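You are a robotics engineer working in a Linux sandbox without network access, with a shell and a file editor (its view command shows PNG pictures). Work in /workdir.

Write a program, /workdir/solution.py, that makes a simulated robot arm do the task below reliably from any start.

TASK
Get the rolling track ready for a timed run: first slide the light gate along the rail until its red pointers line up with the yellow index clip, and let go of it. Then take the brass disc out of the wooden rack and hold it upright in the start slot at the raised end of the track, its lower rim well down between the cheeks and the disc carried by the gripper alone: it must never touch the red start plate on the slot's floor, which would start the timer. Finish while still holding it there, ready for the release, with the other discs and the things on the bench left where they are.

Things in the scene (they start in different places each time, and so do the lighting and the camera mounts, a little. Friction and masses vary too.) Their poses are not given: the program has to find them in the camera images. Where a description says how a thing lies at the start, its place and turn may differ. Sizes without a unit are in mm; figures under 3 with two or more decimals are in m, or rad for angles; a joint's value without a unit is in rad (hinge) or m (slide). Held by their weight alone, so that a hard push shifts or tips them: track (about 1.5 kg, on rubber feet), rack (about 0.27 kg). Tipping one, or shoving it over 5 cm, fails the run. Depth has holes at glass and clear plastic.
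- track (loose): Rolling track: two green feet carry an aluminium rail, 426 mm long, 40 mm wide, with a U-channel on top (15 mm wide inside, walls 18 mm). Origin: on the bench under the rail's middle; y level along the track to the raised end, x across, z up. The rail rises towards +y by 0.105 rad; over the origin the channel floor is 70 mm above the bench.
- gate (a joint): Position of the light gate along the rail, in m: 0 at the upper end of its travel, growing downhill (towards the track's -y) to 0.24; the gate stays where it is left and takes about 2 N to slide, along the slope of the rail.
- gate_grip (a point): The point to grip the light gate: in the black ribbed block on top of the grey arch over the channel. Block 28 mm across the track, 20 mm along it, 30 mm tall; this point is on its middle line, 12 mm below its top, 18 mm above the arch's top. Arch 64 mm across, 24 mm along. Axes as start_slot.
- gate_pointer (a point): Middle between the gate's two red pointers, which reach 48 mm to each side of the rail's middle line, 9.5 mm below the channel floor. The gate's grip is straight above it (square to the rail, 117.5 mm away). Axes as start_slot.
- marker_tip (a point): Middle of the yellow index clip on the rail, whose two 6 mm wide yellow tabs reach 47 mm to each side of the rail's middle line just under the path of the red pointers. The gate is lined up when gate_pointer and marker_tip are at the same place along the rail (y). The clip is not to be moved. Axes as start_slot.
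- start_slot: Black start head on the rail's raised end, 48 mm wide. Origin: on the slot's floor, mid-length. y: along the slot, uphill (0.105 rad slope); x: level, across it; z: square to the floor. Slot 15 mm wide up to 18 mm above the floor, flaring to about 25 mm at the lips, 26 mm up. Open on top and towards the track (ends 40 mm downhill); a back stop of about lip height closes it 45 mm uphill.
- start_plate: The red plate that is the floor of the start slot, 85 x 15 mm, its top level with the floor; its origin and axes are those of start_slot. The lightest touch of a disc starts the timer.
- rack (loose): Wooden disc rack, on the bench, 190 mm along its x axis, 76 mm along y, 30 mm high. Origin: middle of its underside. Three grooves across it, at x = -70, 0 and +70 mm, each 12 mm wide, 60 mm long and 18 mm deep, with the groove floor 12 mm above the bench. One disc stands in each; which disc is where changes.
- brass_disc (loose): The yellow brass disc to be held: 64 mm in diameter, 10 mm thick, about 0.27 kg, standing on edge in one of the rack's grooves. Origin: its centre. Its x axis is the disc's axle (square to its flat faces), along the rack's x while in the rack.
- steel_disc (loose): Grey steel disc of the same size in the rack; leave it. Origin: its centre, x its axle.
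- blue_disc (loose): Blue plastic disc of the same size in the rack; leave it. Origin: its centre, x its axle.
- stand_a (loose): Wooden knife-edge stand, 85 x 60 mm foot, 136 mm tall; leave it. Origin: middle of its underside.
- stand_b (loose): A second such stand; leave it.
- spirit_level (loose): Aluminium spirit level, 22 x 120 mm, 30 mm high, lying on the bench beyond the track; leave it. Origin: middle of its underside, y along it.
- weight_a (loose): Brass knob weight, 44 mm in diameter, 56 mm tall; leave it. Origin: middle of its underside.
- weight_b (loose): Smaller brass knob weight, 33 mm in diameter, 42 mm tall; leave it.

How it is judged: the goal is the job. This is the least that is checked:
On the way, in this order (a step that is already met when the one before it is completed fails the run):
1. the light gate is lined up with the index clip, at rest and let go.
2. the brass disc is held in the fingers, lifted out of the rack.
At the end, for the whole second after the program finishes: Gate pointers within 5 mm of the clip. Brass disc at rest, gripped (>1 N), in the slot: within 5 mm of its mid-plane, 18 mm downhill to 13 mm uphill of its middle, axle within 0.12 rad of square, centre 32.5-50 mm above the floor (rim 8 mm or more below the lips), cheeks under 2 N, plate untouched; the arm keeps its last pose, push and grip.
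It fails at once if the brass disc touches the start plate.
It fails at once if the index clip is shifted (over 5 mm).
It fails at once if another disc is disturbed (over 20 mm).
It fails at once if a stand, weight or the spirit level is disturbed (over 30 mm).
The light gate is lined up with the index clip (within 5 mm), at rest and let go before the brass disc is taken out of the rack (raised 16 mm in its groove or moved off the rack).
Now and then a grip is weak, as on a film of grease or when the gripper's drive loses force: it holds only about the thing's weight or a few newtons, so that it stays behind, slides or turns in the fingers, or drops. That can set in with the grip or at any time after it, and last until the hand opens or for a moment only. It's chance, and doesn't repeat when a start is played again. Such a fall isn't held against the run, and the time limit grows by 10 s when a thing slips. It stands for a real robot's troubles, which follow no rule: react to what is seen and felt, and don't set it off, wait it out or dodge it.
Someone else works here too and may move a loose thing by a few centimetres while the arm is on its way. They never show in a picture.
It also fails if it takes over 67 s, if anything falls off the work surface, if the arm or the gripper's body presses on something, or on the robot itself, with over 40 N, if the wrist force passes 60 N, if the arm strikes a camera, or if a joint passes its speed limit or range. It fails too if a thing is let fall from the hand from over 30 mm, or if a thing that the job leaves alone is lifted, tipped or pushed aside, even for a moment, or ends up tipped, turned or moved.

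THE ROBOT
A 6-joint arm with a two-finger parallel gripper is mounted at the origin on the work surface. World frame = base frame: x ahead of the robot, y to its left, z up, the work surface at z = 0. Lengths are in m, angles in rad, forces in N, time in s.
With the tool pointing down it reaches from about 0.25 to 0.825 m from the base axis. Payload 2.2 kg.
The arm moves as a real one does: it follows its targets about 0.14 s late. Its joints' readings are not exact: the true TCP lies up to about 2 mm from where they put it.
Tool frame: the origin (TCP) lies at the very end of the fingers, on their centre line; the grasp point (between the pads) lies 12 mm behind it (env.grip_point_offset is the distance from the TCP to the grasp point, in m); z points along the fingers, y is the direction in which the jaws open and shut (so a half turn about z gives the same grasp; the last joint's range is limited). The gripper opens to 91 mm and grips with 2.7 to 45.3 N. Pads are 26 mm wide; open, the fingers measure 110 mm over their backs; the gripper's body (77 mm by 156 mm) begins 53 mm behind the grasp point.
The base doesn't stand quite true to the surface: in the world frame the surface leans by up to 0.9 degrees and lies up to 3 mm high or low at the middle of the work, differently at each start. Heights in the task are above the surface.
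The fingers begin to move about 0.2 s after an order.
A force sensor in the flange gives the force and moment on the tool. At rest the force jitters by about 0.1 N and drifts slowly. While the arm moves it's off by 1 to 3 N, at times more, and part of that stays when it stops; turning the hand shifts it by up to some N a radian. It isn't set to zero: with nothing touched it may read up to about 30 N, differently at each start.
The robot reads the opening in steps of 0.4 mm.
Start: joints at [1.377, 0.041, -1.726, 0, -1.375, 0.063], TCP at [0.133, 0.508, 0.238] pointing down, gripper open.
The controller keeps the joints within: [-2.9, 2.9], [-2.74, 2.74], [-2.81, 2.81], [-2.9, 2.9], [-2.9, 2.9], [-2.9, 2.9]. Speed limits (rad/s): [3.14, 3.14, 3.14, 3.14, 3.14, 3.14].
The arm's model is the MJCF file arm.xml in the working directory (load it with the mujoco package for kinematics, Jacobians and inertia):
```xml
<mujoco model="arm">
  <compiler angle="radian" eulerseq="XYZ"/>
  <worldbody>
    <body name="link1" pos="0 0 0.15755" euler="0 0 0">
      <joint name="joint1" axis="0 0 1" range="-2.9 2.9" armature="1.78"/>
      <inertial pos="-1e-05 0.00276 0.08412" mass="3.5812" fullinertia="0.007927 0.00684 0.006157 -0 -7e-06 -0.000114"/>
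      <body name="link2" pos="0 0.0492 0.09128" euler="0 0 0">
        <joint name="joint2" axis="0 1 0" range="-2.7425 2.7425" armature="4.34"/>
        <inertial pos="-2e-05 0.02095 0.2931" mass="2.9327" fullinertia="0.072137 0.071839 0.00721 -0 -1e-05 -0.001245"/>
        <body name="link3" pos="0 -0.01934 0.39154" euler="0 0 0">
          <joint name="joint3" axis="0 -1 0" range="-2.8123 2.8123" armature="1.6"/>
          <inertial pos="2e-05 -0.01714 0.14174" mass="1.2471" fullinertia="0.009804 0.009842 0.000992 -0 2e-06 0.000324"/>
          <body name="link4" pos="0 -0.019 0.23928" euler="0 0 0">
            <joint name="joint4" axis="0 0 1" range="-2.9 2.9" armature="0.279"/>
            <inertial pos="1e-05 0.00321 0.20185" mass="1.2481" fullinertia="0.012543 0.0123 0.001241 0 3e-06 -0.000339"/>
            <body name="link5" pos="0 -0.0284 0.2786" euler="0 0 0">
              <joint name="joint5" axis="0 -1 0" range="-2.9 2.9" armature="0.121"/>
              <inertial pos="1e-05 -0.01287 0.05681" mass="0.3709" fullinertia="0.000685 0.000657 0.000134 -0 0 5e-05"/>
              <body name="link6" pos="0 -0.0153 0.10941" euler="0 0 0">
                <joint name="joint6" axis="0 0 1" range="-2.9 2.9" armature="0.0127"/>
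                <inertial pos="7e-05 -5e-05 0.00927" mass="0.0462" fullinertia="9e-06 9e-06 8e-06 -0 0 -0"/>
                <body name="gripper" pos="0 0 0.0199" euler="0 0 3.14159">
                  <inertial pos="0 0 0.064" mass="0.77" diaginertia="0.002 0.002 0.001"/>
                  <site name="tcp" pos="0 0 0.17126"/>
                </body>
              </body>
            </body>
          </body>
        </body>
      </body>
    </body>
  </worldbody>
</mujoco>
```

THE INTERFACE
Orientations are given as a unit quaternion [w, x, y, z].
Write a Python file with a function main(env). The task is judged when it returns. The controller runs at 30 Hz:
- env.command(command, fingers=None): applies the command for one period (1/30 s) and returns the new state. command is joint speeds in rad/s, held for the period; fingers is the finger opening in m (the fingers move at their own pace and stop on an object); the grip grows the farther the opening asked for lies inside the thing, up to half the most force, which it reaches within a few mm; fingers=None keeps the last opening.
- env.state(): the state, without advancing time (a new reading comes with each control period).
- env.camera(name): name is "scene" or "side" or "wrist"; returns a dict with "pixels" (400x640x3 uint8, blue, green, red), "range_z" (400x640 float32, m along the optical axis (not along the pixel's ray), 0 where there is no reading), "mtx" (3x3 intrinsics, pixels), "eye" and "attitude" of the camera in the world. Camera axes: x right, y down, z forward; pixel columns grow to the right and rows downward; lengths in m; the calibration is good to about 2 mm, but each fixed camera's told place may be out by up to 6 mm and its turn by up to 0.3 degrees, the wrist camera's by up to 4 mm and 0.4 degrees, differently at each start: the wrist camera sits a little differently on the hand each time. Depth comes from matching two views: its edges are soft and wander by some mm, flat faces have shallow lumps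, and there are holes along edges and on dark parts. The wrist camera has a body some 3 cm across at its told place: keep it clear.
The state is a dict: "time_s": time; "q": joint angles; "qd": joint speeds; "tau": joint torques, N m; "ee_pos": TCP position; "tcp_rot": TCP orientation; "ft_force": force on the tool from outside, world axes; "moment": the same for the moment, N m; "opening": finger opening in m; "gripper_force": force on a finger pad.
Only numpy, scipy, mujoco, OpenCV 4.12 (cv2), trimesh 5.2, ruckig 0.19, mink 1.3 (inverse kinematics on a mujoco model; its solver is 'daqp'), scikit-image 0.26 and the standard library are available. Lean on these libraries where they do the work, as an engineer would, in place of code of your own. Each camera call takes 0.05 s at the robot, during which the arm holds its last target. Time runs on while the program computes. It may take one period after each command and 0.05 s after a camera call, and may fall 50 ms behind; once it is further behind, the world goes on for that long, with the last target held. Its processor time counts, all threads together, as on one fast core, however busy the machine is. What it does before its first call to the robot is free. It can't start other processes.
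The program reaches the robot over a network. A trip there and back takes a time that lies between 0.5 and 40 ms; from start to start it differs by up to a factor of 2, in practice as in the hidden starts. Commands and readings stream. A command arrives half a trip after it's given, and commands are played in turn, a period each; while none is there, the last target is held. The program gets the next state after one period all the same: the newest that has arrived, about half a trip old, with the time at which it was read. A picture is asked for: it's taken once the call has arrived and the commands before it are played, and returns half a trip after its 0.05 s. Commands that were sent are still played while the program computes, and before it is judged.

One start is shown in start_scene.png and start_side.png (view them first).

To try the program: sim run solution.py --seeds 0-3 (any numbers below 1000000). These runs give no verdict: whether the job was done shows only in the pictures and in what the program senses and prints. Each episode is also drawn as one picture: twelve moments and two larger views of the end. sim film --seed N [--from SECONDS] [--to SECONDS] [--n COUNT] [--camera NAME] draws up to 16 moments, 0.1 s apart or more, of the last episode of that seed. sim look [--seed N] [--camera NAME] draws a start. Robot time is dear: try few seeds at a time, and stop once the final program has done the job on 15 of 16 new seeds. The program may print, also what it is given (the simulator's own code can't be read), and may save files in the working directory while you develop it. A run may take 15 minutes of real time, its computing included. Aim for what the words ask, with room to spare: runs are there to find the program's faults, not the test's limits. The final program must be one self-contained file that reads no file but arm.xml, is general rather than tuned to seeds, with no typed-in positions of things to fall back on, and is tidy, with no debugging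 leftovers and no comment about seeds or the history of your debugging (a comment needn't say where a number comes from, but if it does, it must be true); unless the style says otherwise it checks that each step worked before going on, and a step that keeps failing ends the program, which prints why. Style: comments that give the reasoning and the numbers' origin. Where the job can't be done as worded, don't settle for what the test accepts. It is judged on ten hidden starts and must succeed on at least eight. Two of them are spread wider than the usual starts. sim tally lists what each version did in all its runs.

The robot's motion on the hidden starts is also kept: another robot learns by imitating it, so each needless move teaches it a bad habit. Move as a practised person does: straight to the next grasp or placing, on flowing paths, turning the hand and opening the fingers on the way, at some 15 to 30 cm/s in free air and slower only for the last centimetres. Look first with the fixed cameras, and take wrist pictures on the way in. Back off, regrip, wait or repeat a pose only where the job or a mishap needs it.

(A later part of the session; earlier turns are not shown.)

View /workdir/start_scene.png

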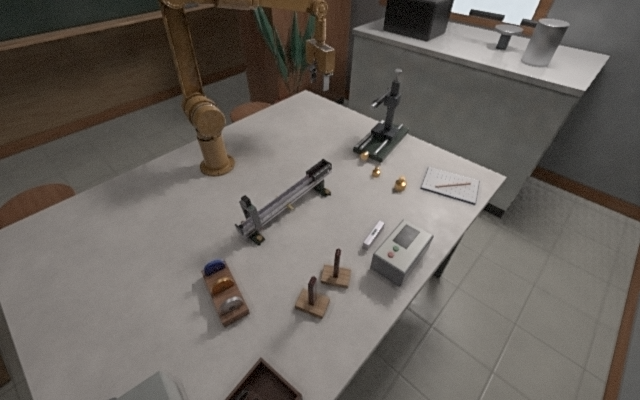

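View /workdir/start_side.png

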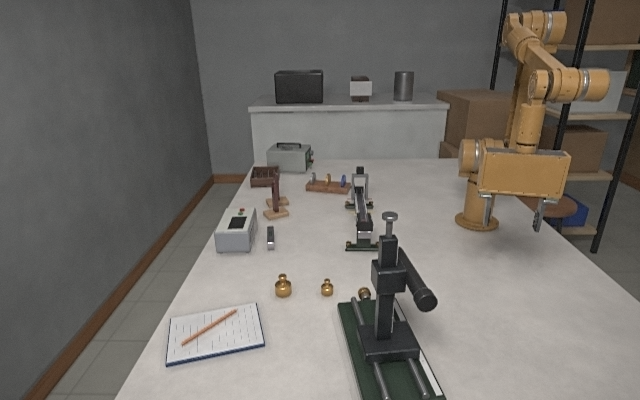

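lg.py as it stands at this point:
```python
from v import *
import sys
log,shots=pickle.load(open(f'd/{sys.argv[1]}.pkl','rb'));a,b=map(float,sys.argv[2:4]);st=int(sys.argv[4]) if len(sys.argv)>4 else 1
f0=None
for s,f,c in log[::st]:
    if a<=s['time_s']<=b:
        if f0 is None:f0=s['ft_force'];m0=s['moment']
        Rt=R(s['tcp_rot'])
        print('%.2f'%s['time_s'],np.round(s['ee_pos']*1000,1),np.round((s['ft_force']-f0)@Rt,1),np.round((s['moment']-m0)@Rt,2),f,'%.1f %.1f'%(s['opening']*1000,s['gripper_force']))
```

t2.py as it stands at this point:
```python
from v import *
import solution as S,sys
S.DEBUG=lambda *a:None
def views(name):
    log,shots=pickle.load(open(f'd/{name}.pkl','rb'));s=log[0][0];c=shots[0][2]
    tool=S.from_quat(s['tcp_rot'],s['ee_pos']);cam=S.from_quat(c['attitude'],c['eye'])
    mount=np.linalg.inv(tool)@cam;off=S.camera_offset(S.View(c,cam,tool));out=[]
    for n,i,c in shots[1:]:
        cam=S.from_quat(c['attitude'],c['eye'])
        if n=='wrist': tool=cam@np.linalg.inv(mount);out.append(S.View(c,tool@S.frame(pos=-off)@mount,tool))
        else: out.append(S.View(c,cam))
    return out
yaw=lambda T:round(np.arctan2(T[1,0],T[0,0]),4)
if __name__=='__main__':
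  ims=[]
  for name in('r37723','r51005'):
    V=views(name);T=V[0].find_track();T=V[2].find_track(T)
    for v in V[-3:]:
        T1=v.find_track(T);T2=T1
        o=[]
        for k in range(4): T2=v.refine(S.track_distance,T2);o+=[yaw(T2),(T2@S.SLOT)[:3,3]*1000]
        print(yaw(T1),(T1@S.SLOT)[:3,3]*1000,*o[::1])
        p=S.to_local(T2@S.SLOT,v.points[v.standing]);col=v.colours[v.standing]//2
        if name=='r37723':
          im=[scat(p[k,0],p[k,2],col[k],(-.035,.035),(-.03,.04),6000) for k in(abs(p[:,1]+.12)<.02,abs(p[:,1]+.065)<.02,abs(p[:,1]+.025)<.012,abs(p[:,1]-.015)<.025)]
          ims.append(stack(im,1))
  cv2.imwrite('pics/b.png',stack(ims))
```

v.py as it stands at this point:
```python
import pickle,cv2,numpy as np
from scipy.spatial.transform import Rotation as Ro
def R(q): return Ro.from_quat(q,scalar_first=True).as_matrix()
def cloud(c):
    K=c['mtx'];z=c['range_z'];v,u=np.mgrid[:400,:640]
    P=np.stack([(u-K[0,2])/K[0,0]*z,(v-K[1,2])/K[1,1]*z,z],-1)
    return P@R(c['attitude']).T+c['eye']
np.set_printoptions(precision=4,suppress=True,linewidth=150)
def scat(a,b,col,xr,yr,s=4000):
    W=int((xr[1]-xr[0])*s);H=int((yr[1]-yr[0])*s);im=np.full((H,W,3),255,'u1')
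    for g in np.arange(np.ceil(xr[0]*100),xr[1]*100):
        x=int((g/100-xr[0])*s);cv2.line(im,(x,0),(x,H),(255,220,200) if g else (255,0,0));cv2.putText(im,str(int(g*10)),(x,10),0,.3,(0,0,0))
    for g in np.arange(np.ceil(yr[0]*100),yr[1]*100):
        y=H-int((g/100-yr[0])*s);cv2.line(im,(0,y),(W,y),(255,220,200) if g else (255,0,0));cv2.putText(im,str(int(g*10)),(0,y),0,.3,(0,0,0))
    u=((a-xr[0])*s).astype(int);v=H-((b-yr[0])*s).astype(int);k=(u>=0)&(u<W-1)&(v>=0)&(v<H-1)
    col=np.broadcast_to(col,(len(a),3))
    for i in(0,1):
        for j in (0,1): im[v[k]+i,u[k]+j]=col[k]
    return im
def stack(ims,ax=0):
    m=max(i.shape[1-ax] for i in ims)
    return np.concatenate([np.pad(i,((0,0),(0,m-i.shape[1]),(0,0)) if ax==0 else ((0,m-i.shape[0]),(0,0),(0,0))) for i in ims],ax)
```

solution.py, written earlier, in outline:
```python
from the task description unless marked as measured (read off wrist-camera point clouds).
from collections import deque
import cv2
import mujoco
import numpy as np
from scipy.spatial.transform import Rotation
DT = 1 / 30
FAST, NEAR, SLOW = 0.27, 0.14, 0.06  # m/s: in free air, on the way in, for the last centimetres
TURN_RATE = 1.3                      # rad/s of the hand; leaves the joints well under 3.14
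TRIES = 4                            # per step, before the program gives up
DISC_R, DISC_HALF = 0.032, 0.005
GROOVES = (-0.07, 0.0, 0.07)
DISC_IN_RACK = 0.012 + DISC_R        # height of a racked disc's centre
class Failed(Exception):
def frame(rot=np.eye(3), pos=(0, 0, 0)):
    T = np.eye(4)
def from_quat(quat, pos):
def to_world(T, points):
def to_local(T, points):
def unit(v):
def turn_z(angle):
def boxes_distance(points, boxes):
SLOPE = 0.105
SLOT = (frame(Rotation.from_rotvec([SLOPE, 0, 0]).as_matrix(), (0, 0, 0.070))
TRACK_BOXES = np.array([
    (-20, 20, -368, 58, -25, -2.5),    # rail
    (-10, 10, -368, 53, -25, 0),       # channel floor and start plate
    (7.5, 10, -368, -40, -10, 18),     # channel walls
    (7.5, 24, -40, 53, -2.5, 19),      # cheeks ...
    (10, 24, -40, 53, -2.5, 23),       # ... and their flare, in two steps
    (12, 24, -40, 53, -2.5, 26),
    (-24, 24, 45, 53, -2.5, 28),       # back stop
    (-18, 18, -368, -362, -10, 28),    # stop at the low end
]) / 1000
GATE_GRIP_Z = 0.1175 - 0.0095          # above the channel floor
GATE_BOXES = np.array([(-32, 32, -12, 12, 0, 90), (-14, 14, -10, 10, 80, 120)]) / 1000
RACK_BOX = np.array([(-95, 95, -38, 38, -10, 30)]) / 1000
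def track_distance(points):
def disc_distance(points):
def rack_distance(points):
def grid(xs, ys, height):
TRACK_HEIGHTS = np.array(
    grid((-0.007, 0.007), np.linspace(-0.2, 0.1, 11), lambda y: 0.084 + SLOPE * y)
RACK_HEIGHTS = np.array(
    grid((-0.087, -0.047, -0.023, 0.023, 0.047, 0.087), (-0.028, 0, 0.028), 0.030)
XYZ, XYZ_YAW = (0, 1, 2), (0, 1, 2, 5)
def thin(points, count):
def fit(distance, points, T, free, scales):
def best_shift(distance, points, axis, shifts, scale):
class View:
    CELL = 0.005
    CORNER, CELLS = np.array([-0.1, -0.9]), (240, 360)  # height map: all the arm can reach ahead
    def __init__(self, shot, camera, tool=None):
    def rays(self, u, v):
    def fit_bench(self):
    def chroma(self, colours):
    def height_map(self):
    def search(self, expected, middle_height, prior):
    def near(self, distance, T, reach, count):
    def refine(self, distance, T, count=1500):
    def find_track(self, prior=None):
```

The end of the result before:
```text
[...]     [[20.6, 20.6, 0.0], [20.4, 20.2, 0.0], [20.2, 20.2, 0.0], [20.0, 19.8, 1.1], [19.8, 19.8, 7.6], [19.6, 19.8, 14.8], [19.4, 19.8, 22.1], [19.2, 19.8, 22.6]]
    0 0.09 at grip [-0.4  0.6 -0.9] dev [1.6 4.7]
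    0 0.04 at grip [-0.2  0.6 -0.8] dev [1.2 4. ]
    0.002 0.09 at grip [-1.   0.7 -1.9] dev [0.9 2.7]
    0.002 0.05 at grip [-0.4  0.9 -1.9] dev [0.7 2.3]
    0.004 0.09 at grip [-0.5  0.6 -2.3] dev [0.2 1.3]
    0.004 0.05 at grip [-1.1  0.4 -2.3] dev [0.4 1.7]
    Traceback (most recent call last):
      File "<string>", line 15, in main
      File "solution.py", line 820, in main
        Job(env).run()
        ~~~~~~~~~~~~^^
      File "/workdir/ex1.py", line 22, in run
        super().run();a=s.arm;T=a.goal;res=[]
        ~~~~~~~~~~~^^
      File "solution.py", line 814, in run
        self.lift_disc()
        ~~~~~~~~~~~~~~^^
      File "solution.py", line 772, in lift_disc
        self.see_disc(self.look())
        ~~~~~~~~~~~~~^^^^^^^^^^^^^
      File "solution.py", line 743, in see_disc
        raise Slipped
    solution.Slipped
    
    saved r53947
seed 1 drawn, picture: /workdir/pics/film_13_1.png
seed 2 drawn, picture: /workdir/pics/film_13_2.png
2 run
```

```bash
cd /workdir; wc -l solution.py; python lg.py r53947 27.6 31 2; python -c "
from t2 import *
S.DEBUG=print
V=views('r53947');print(V[-1].find_held_disc(np.array([0,0,-.004])))
cv2.imwrite('pics/a.png',stack([cv2.resize(v.pixels[90:350,160:440],None,fx=2,fy=2) for v in V[-3:]],1))"
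```

View /workdir/pics/a.png

View /workdir/pics/film_13_2.png

```text
827 solution.py
27.62 [ 409.7 -260.9   50.3] [0. 0. 0.] [0. 0. 0.] 0.044 44.1 0.0
27.69 [ 409.7 -260.8   45.6] [ 0.8 -0.1 -0. ] [0.01 0.01 0.  ] 0.044 44.1 0.0
27.76 [ 409.7 -260.8   41.9] [ 0.9 -0.5 -0.4] [-0.01  0.01  0.01] 0.0 44.1 0.0
27.82 [ 409.7 -260.7   39.3] [-0.3 -0.7  0.1] [0.   0.02 0.01] 0.0 44.1 0.0
27.89 [ 409.8 -260.7   37.7] [-0.3 -0.3 -0.9] [-0.01  0.02  0.01] 0.0 44.1 0.0
27.96 [ 409.9 -260.8   37. ] [ 0.3 -0.2  0.1] [0.   0.02 0.01] 0.0 42.9 0.0
28.02 [ 410.  -260.8   36.8] [ 0.5 -0.1 -0.3] [ 0.    0.02 -0.01] 0.0 37.3 0.0
28.09 [ 410.1 -260.9   36.8] [ 0.7 -0.2  0.1] [0.01 0.03 0.01] 0.0 30.2 0.0
28.16 [ 410.1 -260.9   36.8] [ 0.2 -0.1  0.3] [ 0.01  0.01 -0.  ] 0.0 23.0 0.0
28.23 [ 410.1 -260.9   36.8] [ 0.5  0.2 -0.3] [ 0.01  0.01 -0.01] 0.0 15.5 0.0
28.29 [ 410.2 -260.9   36.8] [-0.   0.5  0.2] [-0.04 -0.01  0.01] 0.0 9.9 22.6
28.36 [ 410.2 -260.9   36.8] [ 0.5 -0.  -0.1] [-0.03  0.04  0.  ] 0.0 9.9 22.6
28.43 [ 410.2 -260.9   36.8] [ 0.7  0.4 -0.1] [-0.04  0.02  0.01] 0.0 9.9 22.6
28.49 [ 410.2 -260.9   36.8] [ 0.5 -0.2 -0.1] [-0.02  0.01  0.01] 0.0 9.9 22.6
28.56 [ 410.2 -260.9   36.8] [ 0.6  0.2 -0.3] [-0.03  0.03  0.02] 0.0 9.9 22.6
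28.62 [ 410.2 -260.9   36.8] [0.6 0.2 0.1] [-0.03  0.03 -0.  ] 0.0 9.9 22.6
28.69 [ 410.  -260.8   36.8] [0.  1.5 2.6] [-0.12 -0.02  0.  ] 0.0 9.9 22.6
28.76 [ 408.3 -259.8   38.5] [0.7 1.8 4.3] [-0.36  0.01  0.  ] 0.0 9.9 22.6
28.82 [ 407.1 -259.1   42.6] [0.4 2.  3.1] [-0.33  0.    0.01] 0.0 9.9 22.6
held 513 272 [ 2.9064 -0.      0.4466] [-4.6023  5.3173]
[ 0.0029 -0.      0.0004]
```

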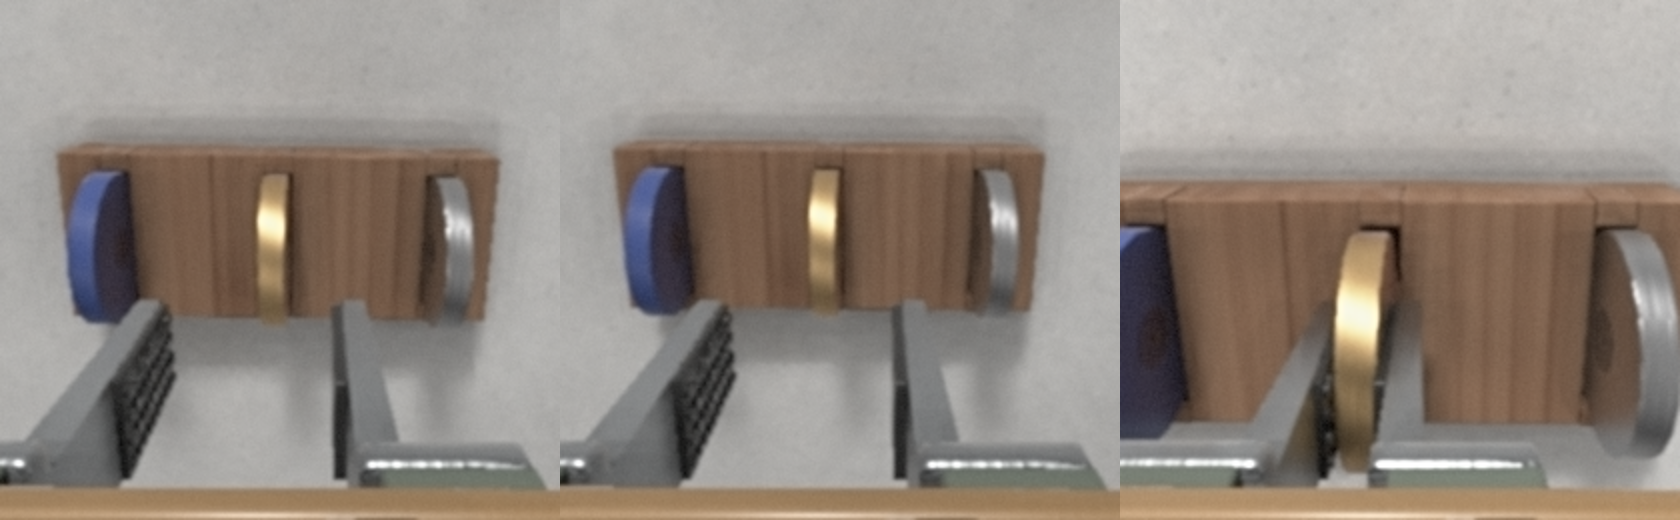

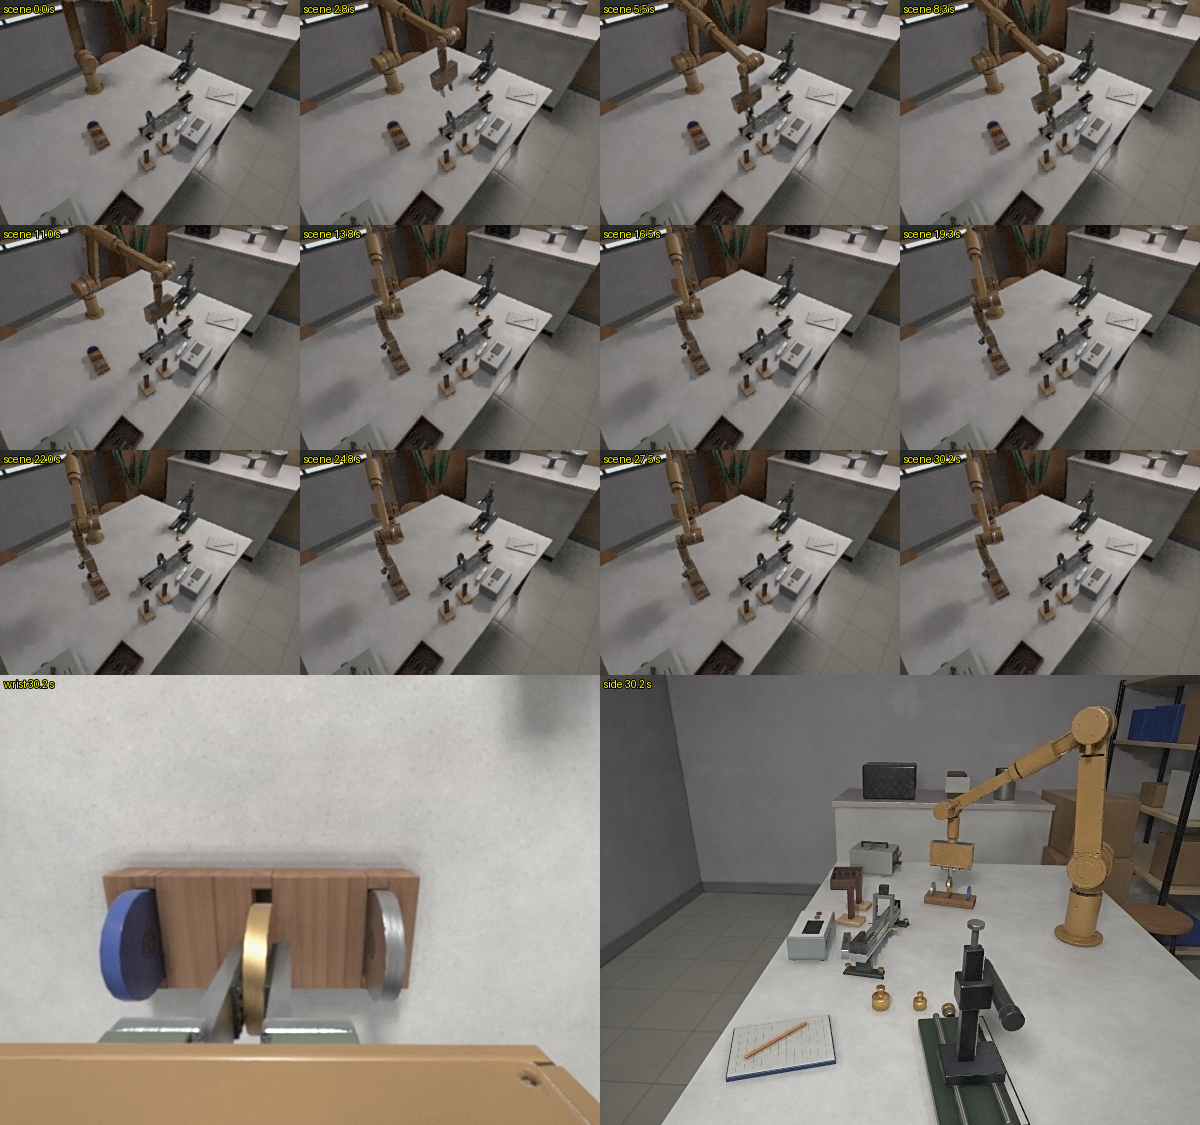

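```bash
cd /workdir; cat > cap3.py <<'E'
import pickle
def main(env):
    out={'s':env.state()}
    for n in ('scene','side','wrist'): out[n]=env.camera(n)
    k=int(out['scene']['eye'][0]*1e6%1e5);print(k)
    pickle.dump(out,open(f'/workdir/d/s{k}.pkl','wb'))
E
sim run cap3.py --seeds 4-27 | grep -v -e peaks -e printed | paste - - | awk '{print $2,$NF}' | tr '\n' ' '
cat > t3.py <<'E'
from v import *
import solution as S, glob
S.DEBUG=lambda *a:(print(*a,end=' ') if a[0]!='gate' else 0)
yaw=lambda T:round(np.arctan2(T[1,0],T[0,0]),2);ims=[]
for f in sorted(glob.glob('d/s*.pkl')):
    d=pickle.load(open(f,'rb'));print('\n',f[3:-4],end=' ');c=d['scene'];V=S.View(c,S.from_quat(c['attitude'],c['eye']))
    T=V.find_track();r=V.find_brass_in_rack();ims.append(c['pixels'][130:370,150:460])
    if T is None or r is None: print('FAIL');continue
    p=V.points[(V.level[:,2]>.095)&(V.level[:,2]<.4)];q=S.to_local(r[1],p)
    cl=S.boxes_distance(q,np.array([[-.078,.078,-.039,.039,.06,.3]]))
    print(T[:2,3],yaw(T),round(V.find_gate(T@S.SLOT),3),r[0][:2,3],yaw(r[0]),'clear',round(np.sort(cl)[3],3),end='')
cv2.imwrite('pics/a.png',stack([stack(ims[i:i+5],1) for i in range(0,len(ims),5)]))
E
python t3.py
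```

View /workdir/pics/a.png

```text
4: 60254 5: 44167 6: 48648 7: 23967 8: 73807 9: 53516 10: 49685 11: 27235 12: 34803 13: 70018 14: 50360 15: 37196 16: 63819 17: 47586 18: 38678 19: 58256 20: 41842 21: 50242 22: 55055 23: 38413 24: 43492 25: 54686 26: 50108 27: 48068 run run 
 23967 discs [(0.17, -0.07, 111), (-0.12, 0.0, 131), (0.03, 0.07, 128)] [0.5321 0.2667] -0.11 -0.265 [ 0.4968 -0.2055] 0.17 clear 0.238
 27235 discs [(0.19, -0.07, 190), (0.11, 0.0, 179), (-0.25, 0.07, 160)] [0.5301 0.0648] -0.18 -0.291 [ 0.3779 -0.4105] 2.98 clear 0.161
 34803 discs [(-0.23, -0.07, 137), (0.07, 0.0, 146), (0.26, 0.07, 143)] [0.4634 0.2582] -0.13 -0.321 [ 0.5187 -0.2453] 2.96 clear 0.254
 37196 discs [(0.03, -0.07, 119), (-0.22, 0.0, 125), (0.22, 0.07, 118)] [0.5007 0.0824] -0.18 -0.315 [ 0.4987 -0.2335] -2.85 clear 0.102
 38413 discs [(0.16, -0.07, 159), (0.08, 0.0, 147), (-0.13, 0.07, 138)] [0.5447 0.2458] -0.15 -0.296 [ 0.4272 -0.3097] 2.77 clear 0.186
 38678 discs [(0.02, -0.07, 173), (-0.24, 0.0, 185), (0.22, 0.07, 162)] [0.508  0.0988] -0.17 -0.295 [ 0.4319 -0.4045] -3.13 clear 0.244
 41842 discs [(0.21, -0.07, 202), (0.14, 0.0, 182), (-0.21, 0.07, 183)] [0.4892 0.1267] -0.01 -0.297 [ 0.4601 -0.4689] 2.96 clear 0.064
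 43492 discs [(0.07, -0.07, 150), (0.28, 0.0, 178), (-0.19, 0.07, 204)] [0.5849 0.1854] 0.01 -0.283 [ 0.4756 -0.4149] -0.66 clear 0.149
 44167 discs [(-0.22, -0.07, 171), (0.1, 0.0, 156), (0.27, 0.07, 146)] [0.5571 0.2406] -0.08 -0.273 [ 0.5675 -0.3686] -2.95 clear 0.175
 47586 discs [(0.2, -0.07, 144), (-0.16, 0.0, 139), (0.13, 0.07, 109)] [0.6661 0.0524] -0.08 -0.292 [ 0.5094 -0.2808] -3.03 clear 0.104
 48068 discs [(-0.23, -0.07, 134), (0.09, 0.0, 141), (0.21, 0.07, 184)] [0.6088 0.2045] -0.06 -0.316 [ 0.4657 -0.3878] -0.68 clear 0.107
 48648 discs [(-0.11, -0.07, 140), (0.21, 0.0, 162), (0.04, 0.07, 200)] [0.6034 0.1746] -0.05 -0.261 [ 0.6138 -0.3309] -0.44 clear 0.082
 49685 discs [(0.03, -0.07, 226), (-0.1, 0.0, 197), (0.16, 0.07, 190)] [0.5497 0.1857] -0.15 -0.315 [ 0.5498 -0.4364] 2.99 clear 0.131
 50108 discs [(0.1, -0.07, 143), (-0.13, 0.0, 144), (0.22, 0.07, 150)] [0.5636 0.2012] 0.08 -0.322 [ 0.5918 -0.2718] -0.06 clear 0.05
 50242 discs [(0.22, -0.07, 106), (0.08, 0.0, 120), (-0.15, 0.07, 110)] [0.4807 0.1443] -0.17 -0.3 [ 0.5577 -0.1774] -2.94 clear 0.05
 50360 discs [(0.03, -0.07, 120), (-0.11, 0.0, 135), (0.13, 0.07, 116)] [0.4725 0.0428] 0.15 -0.314 [ 0.6391 -0.2344] -2.9 clear 0.091
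 53516 discs [(0.22, -0.07, 191), (0.09, 0.0, 192), (-0.21, 0.07, 158)] [0.6468 0.143 ] 0.1 -0.309 [ 0.5472 -0.3472] 2.99 clear 0.142
 54686 discs [(0.04, -0.07, 201), (-0.19, 0.0, 208), (0.27, 0.07, 150)] [0.6203 0.0667] -0.06 -0.26 [ 0.4884 -0.4399] 2.83 clear 0.183
 55055 discs [(0.13, -0.07, 92), (-0.06, 0.0, 112), (0.03, 0.07, 102)] [0.6361 0.0904] 0.06 -0.264 [ 0.5486 -0.2407] -2.53 clear 0.065
 58256 discs [(0.21, -0.07, 153), (-0.15, 0.0, 147), (0.13, 0.07, 136)] [0.4583 0.0461] -0.18 -0.258 [ 0.4811 -0.3062] -3.12 clear 0.143
 60254 discs [(-0.11, -0.07, 172), (0.16, 0.0, 155), (0.08, 0.07, 125)] [0.5359 0.0853] -0.17 -0.3 [ 0.4849 -0.2783] 2.69 clear 0.149
 63819 discs [(0.22, -0.07, 133), (0.07, 0.0, 149), (-0.17, 0.07, 150)] [0.6235 0.1868] -0.06 -0.274 [ 0.6396 -0.2969] 0.34 clear 0.14
 70018 discs [(0.05, -0.07, 143), (0.25, 0.0, 144), (-0.22, 0.07, 110)] [0.5332 0.1504] -0.1 -0.306 [ 0.5925 -0.2026] 3.03 clear 0.099
 73807 discs [(0.01, -0.07, 191), (-0.08, 0.0, 174), (0.15, 0.07, 146)] [0.5541 0.1978] 0.12 -0.264 [ 0.4894 -0.347 ] 3.03 clear 0.241
```

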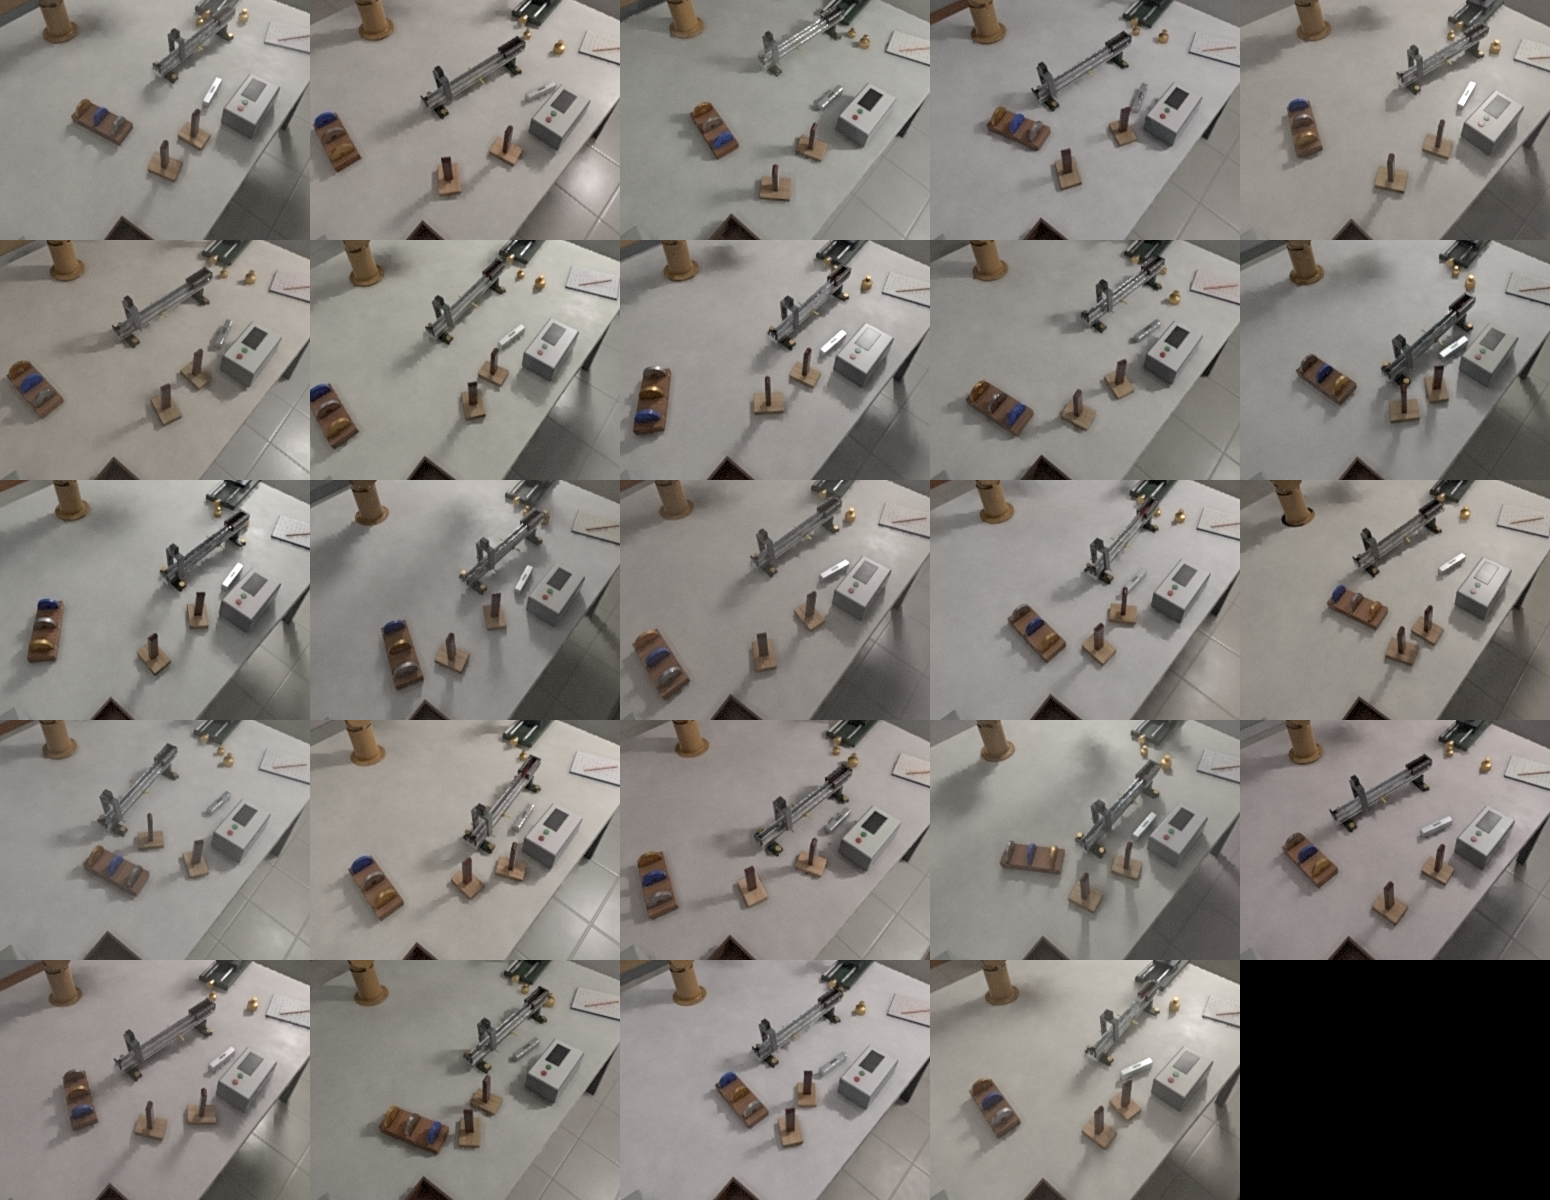

